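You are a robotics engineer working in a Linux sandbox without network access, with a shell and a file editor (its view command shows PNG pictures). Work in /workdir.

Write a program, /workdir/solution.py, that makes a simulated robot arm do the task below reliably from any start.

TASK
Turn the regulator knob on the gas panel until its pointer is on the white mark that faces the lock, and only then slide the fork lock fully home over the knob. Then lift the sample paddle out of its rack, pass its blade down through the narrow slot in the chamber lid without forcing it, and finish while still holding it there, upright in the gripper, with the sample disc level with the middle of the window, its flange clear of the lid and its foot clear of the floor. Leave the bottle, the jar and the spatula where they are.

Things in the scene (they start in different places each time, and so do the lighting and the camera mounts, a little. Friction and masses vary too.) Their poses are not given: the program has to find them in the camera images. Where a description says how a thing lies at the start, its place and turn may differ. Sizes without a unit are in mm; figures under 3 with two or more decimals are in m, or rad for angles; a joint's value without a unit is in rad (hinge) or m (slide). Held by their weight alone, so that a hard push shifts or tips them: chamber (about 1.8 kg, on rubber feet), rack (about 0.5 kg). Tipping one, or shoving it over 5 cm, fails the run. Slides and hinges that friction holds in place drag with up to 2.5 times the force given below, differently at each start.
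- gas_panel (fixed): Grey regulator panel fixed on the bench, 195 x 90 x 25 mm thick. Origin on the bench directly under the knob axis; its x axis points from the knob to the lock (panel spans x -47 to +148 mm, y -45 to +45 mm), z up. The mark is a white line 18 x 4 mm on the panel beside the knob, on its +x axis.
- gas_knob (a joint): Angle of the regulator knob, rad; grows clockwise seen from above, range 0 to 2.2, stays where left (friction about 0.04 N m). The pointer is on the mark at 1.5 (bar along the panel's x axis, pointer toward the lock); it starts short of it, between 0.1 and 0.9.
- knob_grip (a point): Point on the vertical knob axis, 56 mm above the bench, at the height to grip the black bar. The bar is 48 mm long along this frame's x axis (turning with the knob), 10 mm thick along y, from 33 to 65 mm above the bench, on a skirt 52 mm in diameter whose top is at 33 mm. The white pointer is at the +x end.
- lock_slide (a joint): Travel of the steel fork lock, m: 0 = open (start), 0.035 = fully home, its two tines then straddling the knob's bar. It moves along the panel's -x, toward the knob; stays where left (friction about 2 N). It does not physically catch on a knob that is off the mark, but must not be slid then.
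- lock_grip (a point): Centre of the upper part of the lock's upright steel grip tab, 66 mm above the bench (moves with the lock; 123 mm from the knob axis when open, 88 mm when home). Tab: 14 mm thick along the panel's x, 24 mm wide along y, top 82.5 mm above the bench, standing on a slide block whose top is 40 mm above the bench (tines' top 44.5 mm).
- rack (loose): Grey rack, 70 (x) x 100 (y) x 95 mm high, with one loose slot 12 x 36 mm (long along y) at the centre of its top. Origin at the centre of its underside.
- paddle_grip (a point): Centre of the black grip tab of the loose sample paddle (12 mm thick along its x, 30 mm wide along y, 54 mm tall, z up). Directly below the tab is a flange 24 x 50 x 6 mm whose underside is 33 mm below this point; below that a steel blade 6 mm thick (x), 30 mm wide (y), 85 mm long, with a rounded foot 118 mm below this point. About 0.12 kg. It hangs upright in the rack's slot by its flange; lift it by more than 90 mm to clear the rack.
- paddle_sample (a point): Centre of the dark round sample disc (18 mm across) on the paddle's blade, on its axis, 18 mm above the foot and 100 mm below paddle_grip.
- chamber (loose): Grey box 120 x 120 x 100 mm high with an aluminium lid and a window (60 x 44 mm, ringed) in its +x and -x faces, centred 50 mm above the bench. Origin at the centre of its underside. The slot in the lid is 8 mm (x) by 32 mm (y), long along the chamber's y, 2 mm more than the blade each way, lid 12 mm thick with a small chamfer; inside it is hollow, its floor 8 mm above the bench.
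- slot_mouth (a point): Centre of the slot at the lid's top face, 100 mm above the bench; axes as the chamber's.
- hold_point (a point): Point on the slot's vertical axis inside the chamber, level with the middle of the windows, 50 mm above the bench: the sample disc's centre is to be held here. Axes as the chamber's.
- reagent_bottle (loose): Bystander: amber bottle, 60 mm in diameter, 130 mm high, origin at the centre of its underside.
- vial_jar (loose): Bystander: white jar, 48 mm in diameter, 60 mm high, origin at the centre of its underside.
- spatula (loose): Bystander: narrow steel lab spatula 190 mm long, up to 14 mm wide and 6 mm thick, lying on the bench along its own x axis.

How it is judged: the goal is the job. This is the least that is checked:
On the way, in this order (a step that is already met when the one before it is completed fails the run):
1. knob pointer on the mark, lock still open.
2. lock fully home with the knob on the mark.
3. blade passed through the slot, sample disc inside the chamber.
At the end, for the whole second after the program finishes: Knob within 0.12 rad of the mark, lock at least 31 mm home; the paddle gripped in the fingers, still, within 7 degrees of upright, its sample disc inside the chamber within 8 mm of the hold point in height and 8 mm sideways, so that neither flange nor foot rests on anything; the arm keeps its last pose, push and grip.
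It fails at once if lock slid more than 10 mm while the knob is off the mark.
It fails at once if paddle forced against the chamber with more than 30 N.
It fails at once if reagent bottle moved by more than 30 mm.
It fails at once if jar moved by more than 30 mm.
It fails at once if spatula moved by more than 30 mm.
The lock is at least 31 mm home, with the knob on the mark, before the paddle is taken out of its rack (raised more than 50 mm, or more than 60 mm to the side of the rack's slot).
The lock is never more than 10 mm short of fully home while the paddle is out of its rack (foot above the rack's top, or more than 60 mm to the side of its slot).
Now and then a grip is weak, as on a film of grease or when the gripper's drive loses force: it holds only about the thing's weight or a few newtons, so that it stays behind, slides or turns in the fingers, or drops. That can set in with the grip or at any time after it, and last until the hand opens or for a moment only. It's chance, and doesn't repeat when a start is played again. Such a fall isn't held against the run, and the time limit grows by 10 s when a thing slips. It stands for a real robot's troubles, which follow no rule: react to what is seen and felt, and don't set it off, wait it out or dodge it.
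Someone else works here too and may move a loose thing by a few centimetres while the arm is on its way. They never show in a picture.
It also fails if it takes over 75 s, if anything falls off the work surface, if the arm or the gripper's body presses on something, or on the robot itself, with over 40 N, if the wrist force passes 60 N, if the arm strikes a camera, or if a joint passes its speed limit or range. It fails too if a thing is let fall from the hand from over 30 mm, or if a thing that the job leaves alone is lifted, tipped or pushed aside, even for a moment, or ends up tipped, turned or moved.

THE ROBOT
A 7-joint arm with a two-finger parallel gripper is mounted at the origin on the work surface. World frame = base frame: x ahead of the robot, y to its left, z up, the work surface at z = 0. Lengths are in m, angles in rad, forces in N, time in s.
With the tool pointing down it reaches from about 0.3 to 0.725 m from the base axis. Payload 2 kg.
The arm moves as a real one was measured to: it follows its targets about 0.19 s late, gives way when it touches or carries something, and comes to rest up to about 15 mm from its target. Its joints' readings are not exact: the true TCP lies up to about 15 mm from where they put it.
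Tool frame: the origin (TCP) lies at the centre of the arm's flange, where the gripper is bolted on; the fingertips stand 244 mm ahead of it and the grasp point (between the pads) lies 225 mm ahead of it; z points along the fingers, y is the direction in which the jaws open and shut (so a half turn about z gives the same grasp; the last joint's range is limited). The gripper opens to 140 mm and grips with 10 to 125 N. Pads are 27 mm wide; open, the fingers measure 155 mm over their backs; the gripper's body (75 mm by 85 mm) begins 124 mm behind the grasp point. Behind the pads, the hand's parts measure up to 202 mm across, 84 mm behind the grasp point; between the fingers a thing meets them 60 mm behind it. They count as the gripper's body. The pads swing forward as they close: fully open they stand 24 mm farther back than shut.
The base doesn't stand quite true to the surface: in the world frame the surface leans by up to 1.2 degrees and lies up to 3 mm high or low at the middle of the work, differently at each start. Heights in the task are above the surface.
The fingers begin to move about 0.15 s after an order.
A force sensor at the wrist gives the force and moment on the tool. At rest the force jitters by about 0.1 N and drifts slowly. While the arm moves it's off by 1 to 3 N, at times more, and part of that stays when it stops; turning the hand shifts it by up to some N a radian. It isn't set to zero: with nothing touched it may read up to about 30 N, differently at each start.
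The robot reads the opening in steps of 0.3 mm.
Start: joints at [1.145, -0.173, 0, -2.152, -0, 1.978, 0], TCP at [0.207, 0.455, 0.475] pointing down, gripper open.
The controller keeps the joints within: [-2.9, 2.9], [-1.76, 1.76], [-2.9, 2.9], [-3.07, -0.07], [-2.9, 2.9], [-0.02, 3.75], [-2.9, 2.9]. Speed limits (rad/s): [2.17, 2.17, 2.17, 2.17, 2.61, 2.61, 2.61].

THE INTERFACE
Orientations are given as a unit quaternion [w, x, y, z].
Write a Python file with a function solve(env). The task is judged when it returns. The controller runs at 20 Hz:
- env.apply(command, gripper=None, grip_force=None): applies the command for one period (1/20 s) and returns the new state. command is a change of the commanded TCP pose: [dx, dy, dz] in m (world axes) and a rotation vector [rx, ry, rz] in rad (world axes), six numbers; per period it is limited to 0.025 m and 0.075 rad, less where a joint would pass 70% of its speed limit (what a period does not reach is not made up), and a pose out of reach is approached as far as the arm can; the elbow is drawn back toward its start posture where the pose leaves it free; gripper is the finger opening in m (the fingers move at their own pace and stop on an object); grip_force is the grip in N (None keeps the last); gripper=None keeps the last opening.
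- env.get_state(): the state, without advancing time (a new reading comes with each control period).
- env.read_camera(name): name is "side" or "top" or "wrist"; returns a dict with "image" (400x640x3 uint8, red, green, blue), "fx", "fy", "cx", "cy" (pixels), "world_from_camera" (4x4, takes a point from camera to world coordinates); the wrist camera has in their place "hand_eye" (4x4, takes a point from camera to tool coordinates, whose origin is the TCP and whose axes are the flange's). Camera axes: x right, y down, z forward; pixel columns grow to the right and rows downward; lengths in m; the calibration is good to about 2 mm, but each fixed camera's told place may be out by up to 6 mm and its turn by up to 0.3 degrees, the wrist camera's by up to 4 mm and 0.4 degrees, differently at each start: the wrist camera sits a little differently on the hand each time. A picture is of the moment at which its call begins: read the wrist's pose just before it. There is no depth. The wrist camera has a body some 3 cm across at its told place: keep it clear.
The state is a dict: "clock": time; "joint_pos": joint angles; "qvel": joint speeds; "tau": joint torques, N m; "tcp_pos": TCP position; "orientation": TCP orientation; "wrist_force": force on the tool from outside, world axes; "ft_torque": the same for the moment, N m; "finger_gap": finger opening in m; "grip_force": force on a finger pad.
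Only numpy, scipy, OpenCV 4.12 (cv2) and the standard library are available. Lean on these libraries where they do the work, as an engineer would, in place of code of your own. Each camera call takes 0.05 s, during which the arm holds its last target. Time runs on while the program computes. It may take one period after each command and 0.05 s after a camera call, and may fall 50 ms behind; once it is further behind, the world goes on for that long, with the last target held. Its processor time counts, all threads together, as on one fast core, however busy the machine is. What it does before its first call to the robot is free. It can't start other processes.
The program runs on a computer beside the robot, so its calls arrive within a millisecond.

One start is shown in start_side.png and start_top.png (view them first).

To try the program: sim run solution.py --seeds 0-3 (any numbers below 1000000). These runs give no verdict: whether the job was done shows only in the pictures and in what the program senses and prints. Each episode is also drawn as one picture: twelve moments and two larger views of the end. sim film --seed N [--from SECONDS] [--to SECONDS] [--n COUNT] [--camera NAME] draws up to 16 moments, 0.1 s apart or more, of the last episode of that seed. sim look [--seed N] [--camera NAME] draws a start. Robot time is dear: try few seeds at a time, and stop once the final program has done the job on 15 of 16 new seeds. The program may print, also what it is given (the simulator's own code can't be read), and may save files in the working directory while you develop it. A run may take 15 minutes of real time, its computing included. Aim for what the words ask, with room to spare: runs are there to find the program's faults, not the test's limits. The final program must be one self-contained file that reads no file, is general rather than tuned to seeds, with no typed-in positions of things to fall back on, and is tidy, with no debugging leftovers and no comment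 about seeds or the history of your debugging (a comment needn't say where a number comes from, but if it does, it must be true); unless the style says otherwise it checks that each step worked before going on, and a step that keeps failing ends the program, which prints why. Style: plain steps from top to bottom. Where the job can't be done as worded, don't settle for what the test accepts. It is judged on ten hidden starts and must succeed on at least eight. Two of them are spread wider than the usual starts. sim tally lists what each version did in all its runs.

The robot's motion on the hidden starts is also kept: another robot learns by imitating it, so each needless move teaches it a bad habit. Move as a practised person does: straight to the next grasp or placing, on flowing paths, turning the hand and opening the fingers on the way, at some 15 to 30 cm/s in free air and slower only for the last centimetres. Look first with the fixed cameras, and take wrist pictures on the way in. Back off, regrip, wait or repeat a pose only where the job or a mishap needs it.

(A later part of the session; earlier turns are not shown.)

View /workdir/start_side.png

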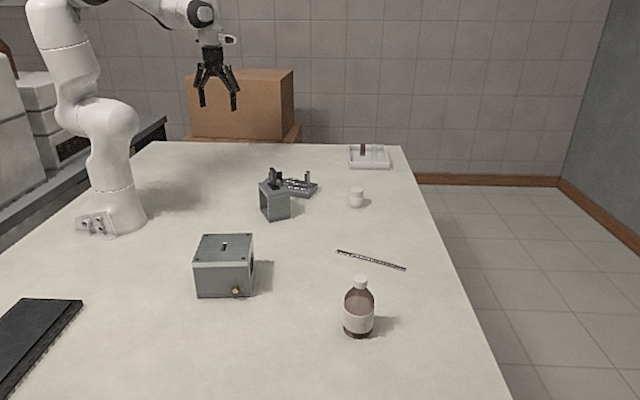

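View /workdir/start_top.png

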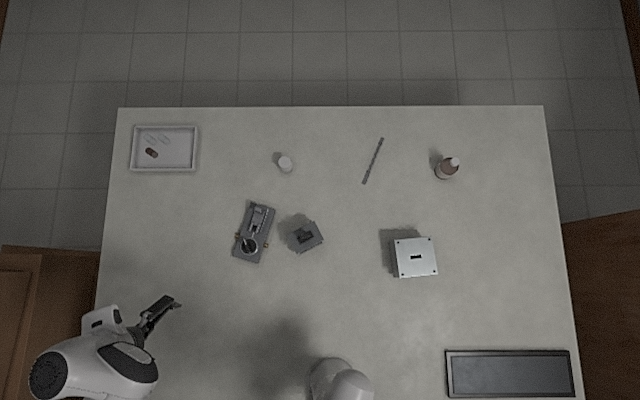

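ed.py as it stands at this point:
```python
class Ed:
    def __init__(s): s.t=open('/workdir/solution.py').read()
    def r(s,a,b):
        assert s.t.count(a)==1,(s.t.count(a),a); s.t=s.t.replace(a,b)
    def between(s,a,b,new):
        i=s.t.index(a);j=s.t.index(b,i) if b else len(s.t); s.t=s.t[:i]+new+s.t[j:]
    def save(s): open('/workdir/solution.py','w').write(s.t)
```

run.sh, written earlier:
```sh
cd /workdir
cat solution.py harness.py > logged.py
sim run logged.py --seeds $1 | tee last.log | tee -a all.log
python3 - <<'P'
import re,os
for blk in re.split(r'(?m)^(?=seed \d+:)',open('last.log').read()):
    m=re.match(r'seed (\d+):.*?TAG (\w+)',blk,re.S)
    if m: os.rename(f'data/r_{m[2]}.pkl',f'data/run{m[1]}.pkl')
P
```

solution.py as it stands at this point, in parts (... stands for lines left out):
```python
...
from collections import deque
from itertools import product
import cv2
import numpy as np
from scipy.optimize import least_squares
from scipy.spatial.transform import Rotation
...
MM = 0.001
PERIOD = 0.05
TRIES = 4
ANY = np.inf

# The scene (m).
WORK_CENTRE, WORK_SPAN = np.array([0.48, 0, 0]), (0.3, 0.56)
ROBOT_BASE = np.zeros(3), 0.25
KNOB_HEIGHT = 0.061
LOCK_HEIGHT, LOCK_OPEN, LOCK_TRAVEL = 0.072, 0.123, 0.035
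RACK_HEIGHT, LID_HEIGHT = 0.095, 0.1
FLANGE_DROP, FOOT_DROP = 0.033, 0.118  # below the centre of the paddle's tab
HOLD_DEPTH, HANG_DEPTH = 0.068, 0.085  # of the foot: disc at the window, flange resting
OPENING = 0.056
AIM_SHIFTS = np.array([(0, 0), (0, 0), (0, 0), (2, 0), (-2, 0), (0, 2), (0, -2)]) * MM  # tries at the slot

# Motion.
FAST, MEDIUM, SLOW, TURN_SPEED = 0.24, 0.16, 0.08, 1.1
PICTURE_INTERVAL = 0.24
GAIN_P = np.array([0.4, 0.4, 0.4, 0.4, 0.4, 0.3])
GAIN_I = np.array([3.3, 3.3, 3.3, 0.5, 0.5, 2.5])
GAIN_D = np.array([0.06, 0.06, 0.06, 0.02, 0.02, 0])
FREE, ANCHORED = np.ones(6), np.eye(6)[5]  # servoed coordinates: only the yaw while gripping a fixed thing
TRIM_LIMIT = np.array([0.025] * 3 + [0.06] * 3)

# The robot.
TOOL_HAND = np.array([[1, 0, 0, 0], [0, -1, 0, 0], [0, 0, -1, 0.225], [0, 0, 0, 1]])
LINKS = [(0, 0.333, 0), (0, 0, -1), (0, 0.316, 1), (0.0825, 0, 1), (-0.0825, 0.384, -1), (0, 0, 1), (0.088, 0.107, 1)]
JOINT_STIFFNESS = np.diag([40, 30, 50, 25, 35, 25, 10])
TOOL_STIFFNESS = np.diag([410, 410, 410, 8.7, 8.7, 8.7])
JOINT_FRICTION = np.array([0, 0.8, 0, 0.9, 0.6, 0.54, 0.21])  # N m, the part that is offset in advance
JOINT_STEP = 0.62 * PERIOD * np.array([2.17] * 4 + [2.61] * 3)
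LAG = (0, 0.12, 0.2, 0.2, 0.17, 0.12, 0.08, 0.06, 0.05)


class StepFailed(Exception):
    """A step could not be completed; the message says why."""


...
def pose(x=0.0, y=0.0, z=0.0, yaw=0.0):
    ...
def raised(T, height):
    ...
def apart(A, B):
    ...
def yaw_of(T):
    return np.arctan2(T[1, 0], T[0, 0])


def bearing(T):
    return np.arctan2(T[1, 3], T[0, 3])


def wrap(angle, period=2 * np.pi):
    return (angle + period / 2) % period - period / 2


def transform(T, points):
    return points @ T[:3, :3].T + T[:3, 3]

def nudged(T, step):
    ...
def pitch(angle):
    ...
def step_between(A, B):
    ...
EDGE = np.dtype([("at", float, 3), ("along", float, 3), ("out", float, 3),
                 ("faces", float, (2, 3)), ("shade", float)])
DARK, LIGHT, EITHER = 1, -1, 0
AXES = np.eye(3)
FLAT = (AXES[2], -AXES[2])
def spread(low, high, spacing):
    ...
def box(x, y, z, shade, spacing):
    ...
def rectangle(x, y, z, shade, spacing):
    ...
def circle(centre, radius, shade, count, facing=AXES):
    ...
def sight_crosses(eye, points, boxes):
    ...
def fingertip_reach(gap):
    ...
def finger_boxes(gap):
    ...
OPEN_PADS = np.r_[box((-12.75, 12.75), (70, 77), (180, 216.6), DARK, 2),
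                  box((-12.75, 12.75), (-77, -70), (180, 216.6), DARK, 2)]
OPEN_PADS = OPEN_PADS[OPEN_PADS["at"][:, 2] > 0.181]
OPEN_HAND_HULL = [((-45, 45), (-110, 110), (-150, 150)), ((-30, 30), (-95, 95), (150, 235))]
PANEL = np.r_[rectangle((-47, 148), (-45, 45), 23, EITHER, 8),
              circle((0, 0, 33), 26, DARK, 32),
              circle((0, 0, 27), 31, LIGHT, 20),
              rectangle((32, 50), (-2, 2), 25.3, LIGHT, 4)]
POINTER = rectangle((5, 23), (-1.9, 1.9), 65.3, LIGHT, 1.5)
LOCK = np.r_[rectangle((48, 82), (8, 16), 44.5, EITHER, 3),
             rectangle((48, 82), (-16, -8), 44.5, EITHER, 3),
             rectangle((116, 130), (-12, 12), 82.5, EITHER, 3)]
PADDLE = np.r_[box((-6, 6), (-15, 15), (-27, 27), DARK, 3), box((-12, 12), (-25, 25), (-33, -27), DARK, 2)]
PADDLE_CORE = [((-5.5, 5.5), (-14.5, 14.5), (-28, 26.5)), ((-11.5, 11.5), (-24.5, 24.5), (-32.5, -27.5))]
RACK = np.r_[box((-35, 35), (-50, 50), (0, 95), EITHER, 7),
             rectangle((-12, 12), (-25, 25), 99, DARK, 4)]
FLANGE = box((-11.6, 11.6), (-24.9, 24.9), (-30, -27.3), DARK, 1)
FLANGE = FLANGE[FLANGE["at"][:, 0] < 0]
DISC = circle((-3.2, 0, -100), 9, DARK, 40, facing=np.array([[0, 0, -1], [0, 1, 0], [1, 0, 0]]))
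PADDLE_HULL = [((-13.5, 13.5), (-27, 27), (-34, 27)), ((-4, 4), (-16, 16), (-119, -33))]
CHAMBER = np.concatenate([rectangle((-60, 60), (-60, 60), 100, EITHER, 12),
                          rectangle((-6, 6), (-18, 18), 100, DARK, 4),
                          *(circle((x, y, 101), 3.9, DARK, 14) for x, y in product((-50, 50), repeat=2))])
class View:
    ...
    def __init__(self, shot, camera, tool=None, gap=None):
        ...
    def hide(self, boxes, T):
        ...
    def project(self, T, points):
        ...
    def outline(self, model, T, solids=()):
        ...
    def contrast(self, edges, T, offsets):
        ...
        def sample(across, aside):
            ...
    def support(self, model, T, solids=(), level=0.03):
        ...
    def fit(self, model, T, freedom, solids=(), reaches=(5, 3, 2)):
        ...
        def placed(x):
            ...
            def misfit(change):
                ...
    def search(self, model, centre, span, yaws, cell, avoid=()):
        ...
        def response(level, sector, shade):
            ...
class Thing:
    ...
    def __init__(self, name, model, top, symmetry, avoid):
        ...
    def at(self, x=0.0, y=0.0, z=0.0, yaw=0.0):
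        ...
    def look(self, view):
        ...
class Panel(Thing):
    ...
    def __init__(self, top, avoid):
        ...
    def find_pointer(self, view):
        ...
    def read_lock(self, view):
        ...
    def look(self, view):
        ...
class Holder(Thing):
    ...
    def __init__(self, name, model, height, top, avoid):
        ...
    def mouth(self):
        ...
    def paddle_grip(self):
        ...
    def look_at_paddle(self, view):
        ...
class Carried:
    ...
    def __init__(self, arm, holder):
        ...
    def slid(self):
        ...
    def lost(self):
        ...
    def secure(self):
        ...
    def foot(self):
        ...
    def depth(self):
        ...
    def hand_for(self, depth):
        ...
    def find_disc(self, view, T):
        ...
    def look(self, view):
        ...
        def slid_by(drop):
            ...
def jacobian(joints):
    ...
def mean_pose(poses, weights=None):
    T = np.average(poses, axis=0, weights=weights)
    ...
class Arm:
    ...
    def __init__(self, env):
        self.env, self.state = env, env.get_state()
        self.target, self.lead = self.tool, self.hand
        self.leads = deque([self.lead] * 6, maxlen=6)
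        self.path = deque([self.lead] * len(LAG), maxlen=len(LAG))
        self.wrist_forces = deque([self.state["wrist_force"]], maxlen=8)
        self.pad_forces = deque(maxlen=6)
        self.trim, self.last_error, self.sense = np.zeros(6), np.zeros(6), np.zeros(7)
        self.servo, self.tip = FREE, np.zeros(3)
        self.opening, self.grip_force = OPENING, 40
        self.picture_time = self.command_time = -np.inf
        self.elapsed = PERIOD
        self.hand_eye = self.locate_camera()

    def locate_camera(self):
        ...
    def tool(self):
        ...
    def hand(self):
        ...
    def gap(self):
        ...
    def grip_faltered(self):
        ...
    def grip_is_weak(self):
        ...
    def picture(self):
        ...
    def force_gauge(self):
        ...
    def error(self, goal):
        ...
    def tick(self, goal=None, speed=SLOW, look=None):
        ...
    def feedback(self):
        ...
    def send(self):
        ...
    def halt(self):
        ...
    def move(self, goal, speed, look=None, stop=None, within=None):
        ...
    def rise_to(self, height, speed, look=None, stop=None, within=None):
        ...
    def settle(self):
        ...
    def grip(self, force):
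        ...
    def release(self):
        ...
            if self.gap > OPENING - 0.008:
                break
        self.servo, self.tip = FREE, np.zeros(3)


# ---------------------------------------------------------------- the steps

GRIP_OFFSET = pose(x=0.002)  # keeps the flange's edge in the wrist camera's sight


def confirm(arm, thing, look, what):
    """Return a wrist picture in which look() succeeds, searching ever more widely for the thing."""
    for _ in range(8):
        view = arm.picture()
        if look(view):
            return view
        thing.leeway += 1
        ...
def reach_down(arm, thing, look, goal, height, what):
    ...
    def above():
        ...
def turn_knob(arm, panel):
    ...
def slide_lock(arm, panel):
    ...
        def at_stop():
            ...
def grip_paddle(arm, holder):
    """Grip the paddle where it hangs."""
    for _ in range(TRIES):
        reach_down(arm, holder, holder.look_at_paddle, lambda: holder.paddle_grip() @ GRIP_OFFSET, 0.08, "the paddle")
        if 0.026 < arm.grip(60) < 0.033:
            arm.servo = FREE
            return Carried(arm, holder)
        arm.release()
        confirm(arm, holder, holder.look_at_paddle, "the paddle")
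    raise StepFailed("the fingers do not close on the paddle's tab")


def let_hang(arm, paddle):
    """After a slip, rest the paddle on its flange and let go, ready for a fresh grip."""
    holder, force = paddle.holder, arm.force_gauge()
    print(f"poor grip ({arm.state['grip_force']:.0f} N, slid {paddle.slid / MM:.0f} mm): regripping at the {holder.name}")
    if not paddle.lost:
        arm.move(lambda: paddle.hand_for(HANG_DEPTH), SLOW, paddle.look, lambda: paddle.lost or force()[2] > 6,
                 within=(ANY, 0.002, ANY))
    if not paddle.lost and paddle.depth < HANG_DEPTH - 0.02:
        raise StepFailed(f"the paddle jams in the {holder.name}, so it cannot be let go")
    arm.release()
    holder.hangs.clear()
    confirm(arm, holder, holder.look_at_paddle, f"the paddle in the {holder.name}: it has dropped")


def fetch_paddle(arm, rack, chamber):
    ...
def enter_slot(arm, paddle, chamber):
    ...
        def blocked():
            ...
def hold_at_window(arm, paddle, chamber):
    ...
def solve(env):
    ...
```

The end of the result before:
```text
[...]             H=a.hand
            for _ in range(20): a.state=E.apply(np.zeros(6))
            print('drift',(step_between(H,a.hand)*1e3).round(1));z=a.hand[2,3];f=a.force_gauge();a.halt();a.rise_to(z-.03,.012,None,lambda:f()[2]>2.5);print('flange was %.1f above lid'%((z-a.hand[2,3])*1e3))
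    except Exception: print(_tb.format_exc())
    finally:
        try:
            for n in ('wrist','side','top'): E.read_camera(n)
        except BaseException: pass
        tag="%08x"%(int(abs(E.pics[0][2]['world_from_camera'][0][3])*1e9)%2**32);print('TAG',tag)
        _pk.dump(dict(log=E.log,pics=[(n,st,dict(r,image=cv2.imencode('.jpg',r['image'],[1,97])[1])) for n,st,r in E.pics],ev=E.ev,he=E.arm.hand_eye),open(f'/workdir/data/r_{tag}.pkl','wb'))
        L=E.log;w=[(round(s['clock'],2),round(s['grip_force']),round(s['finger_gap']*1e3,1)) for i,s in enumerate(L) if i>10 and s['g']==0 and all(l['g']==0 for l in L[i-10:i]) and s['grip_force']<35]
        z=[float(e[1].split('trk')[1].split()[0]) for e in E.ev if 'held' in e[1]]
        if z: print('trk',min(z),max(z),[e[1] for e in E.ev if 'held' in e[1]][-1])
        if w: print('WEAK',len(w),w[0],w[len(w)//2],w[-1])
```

```bash
cd /workdir && python3 - <<'P'
from ed import Ed
e=Ed()
e.r('''def wrap(angle, period=2 * np.pi):
    return (angle + period / 2) % period - period / 2''','''def wrap(angle):
    return (angle + np.pi) % (2 * np.pi) - np.pi''')
e.r('''GRIP_OFFSET = pose(x=0.002)  # keeps the flange's edge in the wrist camera's sight


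''','')
e.r('OPENING = 0.056\n','OPENING = 0.056\nGRIP_OFFSET = 0.002  # from the tab\'s centre: keeps the flange\'s edge in the wrist camera\'s sight\n')
e.r('''        reach_down(arm, holder, holder.look_at_paddle, lambda: holder.paddle_grip() @ GRIP_OFFSET, 0.08, "the paddle")''',
'''        reach_down(arm, holder, holder.look_at_paddle, lambda: holder.paddle_grip() @ pose(x=GRIP_OFFSET),
                   0.08, "the paddle")''')
e.r('''    print(f"poor grip ({arm.state['grip_force']:.0f} N, slid {paddle.slid / MM:.0f} mm): regripping at the {holder.name}")''',
'''    print(f"poor grip ({arm.state['grip_force']:.0f} N, slid {paddle.slid / MM:.0f} mm): "
          f"regripping at the {holder.name}")''')
e.r('ROBOT_BASE = np.zeros(3), 0.25','ROBOT_BASE = np.zeros(3), 0.25  # centre and radius of the area that is not searched')
e.r('LINKS = [(0, 0.333','# Denavit-Hartenberg a, d and twist (in quarter turns) of each link.\nLINKS = [(0, 0.333')
e.r('LAG = (0, 0.12, 0.2, 0.2, 0.17, 0.12, 0.08, 0.06, 0.05)','LAG = (0, 0.12, 0.2, 0.2, 0.17, 0.12, 0.08, 0.06, 0.05)  # share of each past target in where the hand is now')
e.r('''        self.trim, self.last_error, self.sense = np.zeros(6), np.zeros(6), np.zeros(7)
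''','''        self.trim, self.last_error = np.zeros(6), np.zeros(6)
        self.sense = np.zeros(7)  # the way each joint last moved, from -1 to 1
''')
e.save()
P
awk 'length>120{print FILENAME": "FNR}' solution.py; grep -n -i -e dbg -e seed -e debug solution.py; python3 -m pyflakes solution.py 2>&1|head; python3 - <<'P'
import re,ast
t=open('/workdir/solution.py').read()
names=set(re.findall(r'def (\w+)',t))|set(re.findall(r'\b[A-Z][A-Z_]{2,}\b',t))
print([n for n in names if len(re.findall(r'\b'+n+r'\b',t))<2])
P
sim run solution.py --seeds 100-103
```

```text
['INTER_AREA', 'WARP_INVERSE_MAP', 'TCP', 'PID', 'BORDER_REPLICATE']
seed 100: ran (22.46 s, 0.51 s of it while the program computed)
  peaks (forces smoothed over 0.04 s; joint_speed as a share of its limit): {'wrist_N': 12.97, 'joint_speed': 0.42}
  printed:
    knob +0.001 rad from the mark
    lock 35.5 mm home, knob +0.022 rad from the mark
    poor grip (59 N, slid 10 mm): regripping at the rack
    holding the disc -1.0 mm from the window's middle
seed 101: ran (18.57 s, 0.42 s of it while the program computed)
  peaks (forces smoothed over 0.04 s; joint_speed as a share of its limit): {'wrist_N': 15.45, 'joint_speed': 0.42}
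  printed:
    knob +0.014 rad from the mark
    lock 35.5 mm home, knob +0.019 rad from the mark
    holding the disc +0.3 mm from the window's middle
seed 102: ran (21.91 s, 0.46 s of it while the program computed)
  peaks (forces smoothed over 0.04 s; joint_speed as a share of its limit): {'wrist_N': 15.39, 'joint_speed': 0.42}; upsets: ['chamber was moved 26 mm at 15.4 s']
  printed:
    knob -0.004 rad from the mark
    lock 35.5 mm home, knob -0.009 rad from the mark
    bumped, or the paddle moved: approaching again
    poor grip (22 N, slid 1 mm): regripping at the chamber
    holding the disc +1.8 mm from the window's middle
seed 103: ran (21.07 s, 0.47 s of it while the program computed)
  peaks (forces smoothed over 0.04 s; joint_speed as a share of its limit): {'wrist_N': 16.1, 'joint_speed': 0.41}; upsets: ['chamber was moved 18 mm at 10.8 s']
  printed:
    knob +0.012 rad from the mark
    lock 35.5 mm home, knob +0.003 rad from the mark
    holding the disc +0.2 mm from the window's middle
seed 100 drawn, picture: /workdir/pics/film_58_100.png
seed 101 drawn, picture: /workdir/pics/film_58_101.png
seed 102 drawn, picture: /workdir/pics/film_58_102.png
seed 103 drawn, picture: /workdir/pics/film_58_103.png
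4 run
```

View /workdir/pics/film_58_100.png

View /workdir/pics/film_58_102.png

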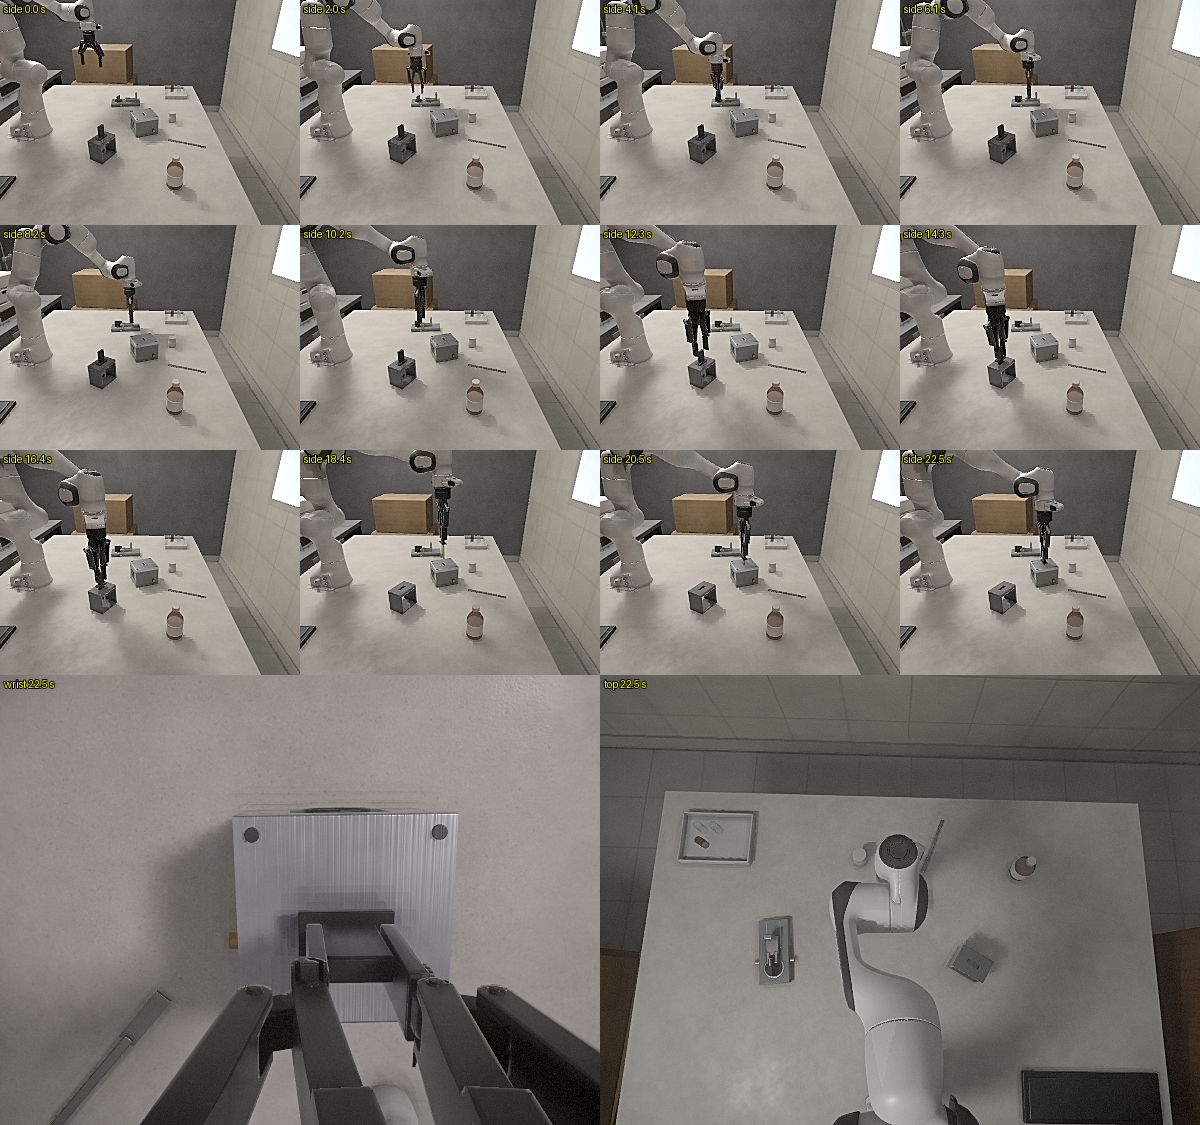

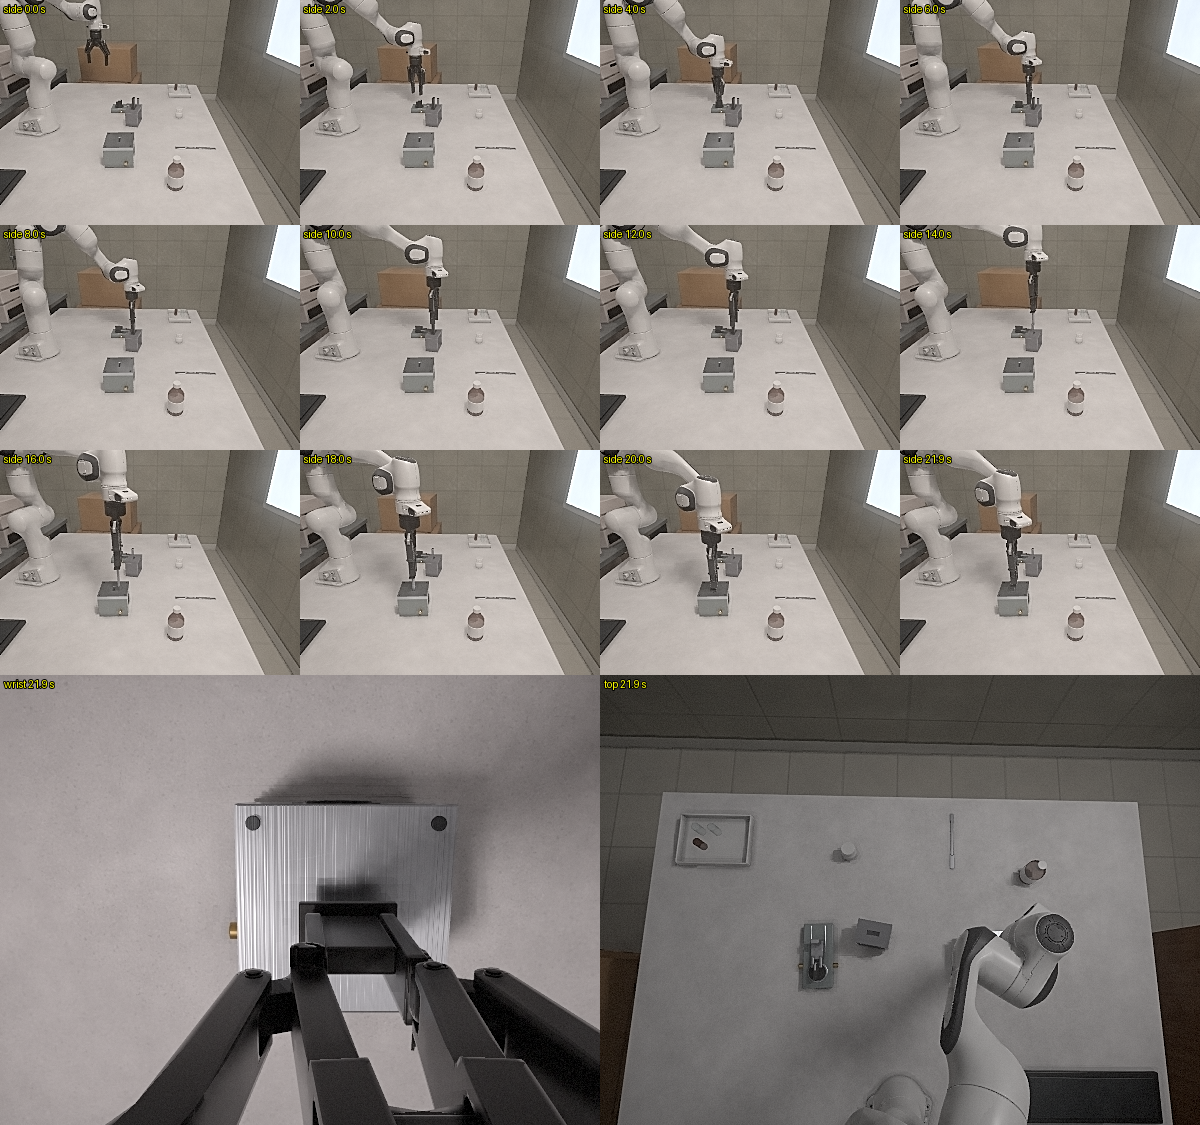

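```bash
cd /workdir && sim film --seed 102 --from 8 --to 12.5 --n 16 --camera wrist
```

```text
picture: /workdir/pics/part_0_102.png
```

View /workdir/pics/part_0_102.png

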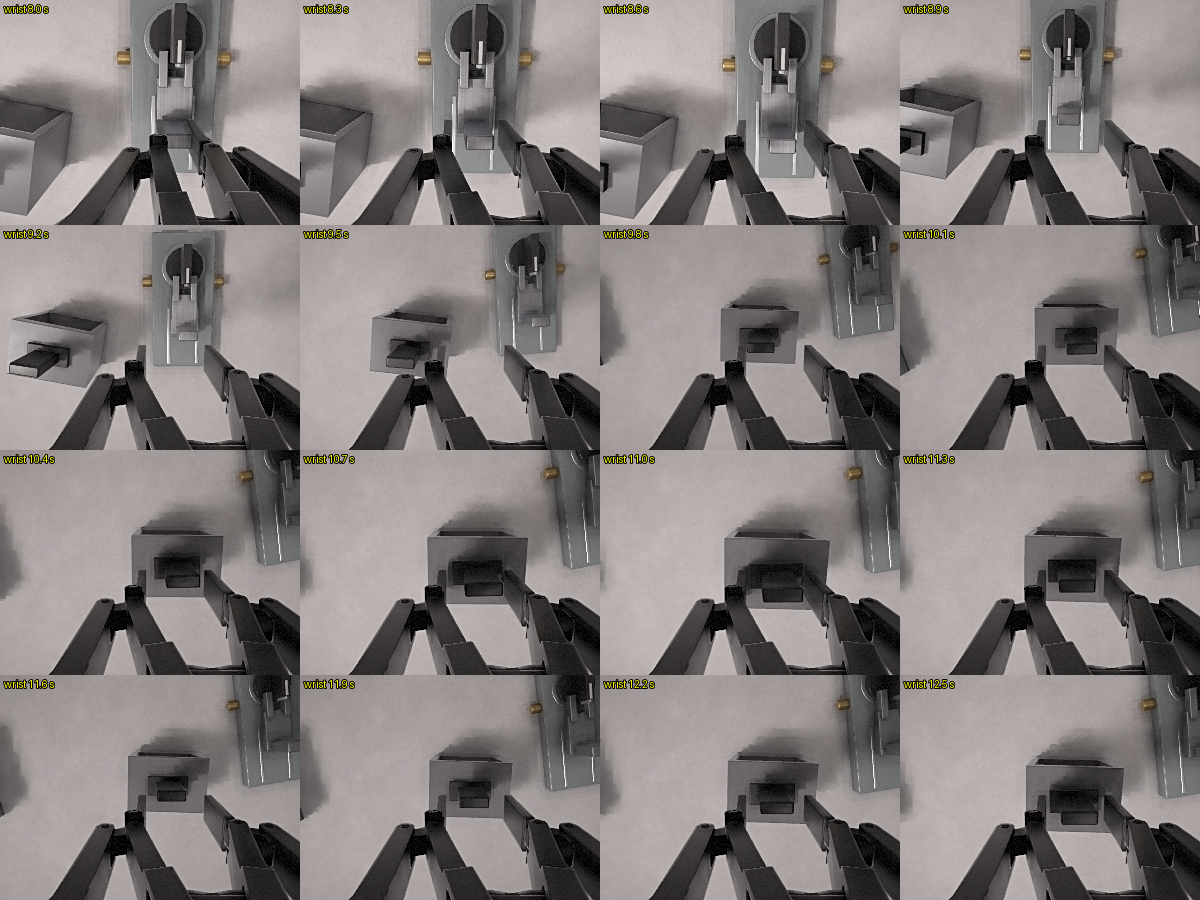

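```bash
cd /workdir && bash run.sh 102 | grep -v -e drawn -e TAG -e printed | sed 's/(forces smoothed.*limit)//'; cat show.py; python3 show.py 102 e 8.5 13 30
```

```text
seed 102: ran (21.66 s, 0.41 s of it while the program computed)
  peaks : {'wrist_N': 15.39, 'joint_speed': 0.42}; upsets: ['chamber was moved 26 mm at 13.9 s']
    knob -0.004 rad from the mark
    lock 35.5 mm home, knob -0.008 rad from the mark
    holding the disc -0.4 mm from the window's middle
    done at 17.4
    drift [ 0.3  0.1  0.2  0.1 -0.8  0.5]
    flange was 17.5 above lid
    trk 0.0 0.0 held d68 trk-0.0 m0 [ -2.5   0.2   0.3   1.  -25.9   1.6]
1 run
from dev import *
from solution import *
import sys
r=RUN(sys.argv[1]);mode=sys.argv[2];t0,t1,n=(float(a) for a in sys.argv[3:6]);n=int(n)
if 'l' in mode:
    f0=r['log'][0]['wrist_force']
    for s in [s for s in r['log'] if t0<=s['clock']<=t1][::n]:
        H=toolT(s)@TOOL_HAND;tp=pose(*s['tip']);e=step_between(mean_pose(s['exp'],LAG)@tp,H@tp)
        print('%.2f'%s['clock'],(H[:3,3]*1e3).round(),'%.2f'%yaw_of(H),'e',(e[:3]*1e3).round(1),(e[3:]*1e3).round(),'F',(s['wrist_force']-f0).round(1),'%.1f %.0f'%(s['finger_gap']*1e3,s['grip_force']))
if 'e' in mode:
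    for i,nm,ok,T in r['ev']:
        t=r['pics'][i][1]['clock']
        if t0<=t<=t1 and ok is None:print('%.2f'%t,nm)
        elif t0<=t<=t1:print('%.2f'%t,nm,ok,(transform(T,np.array([0,0,.05 if 'panel' in nm else .1]))*1e3).round(1),'%.3f'%yaw_of(T),(T[:2,2]*1e3).round())
if 'p' in mode or 'z' in mode:
    P=[p for p in r['pics'] if p[0]=='wrist' and t0<=p[1]['clock']<=t1];O=[]
    for k in np.unique(np.linspace(0,len(P)-1,n).round().astype(int)):
        im=big(P[k][2]['image'],1) if 'p' in mode else big(P[k][2]['image'][170:260,300:420],4);cv2.putText(im,'%.2f'%P[k][1]['clock'],(5,20),0,.7,(0,0,255),2);O.append(im)
    cv2.imwrite('a.png',grid(O,3 if 'p' in mode else 4))
8.71 rack True [488.9  79.   97.4] -0.105 [-12.  -9.]
8.96 rack True [488.8  78.9  98.9] -0.181 [-16.  -3.]
9.21 rack True [489.3  78.2  98.7] -0.180 [-16.  -5.]
9.46 rack True [489.2  76.9 101.3] -0.180 [-13.  -1.]
9.71 rack True [488.5  76.2 101.9] -0.178 [-16.   2.]
9.96 rack True [488.4  75.9 101.8] -0.178 [-15.   4.]
10.21 rack True [488.2  76.  101.4] -0.179 [-15.   4.]
10.46 rack True [487.8  76.5 101.1] -0.180 [-15.   4.]
10.71 rack True [487.9  76.6 101. ] -0.180 [-10.   2.]
11.36 rack True [488.2  76.8 102.2] -0.181 [-4.  3.]
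11.36 held d86 trk0.0 m0 [-2.4 -0.   0.3  0.   0.   0.3]
11.61 rack True [488.3  76.8 102.9] -0.182 [-4.  3.]
11.61 held d86 trk-0.0 m0 [-2.4  0.   0.3  0.   0.   0.9]
11.86 rack True [488.6  76.4 102.9] -0.182 [-5.  3.]
11.86 held d63 trk-0.0 m0 [-1.9  0.   0.3 -0.  -0.  -0.1]
12.11 rack True [490.5  75.2 103. ] -0.182 [6. 2.]
12.11 held d19 trk-0.0 m0 [-1.9  0.   0.3 -0.   0.  -0.5]
12.36 chamber False [ 460.  -252.9  100. ] 0.069 [0. 0.]
12.36 held d-21 trk-0.0 m0 [ -2.3   0.1   0.3   0.1 -22.7  -0.1]
12.61 chamber True [ 461.5 -265.   101.3] 0.040 [-0.  0.]
12.61 held d-44 trk-0.0 m0 [ -2.4   0.1   0.3   0.1 -23.3   0.3]
12.86 chamber True [ 461.5 -265.5  101.6] 0.044 [1. 3.]
12.86 held d-42 trk-0.0 m0 [ -2.5   0.1   0.3   0.2 -25.6   0.3]
```

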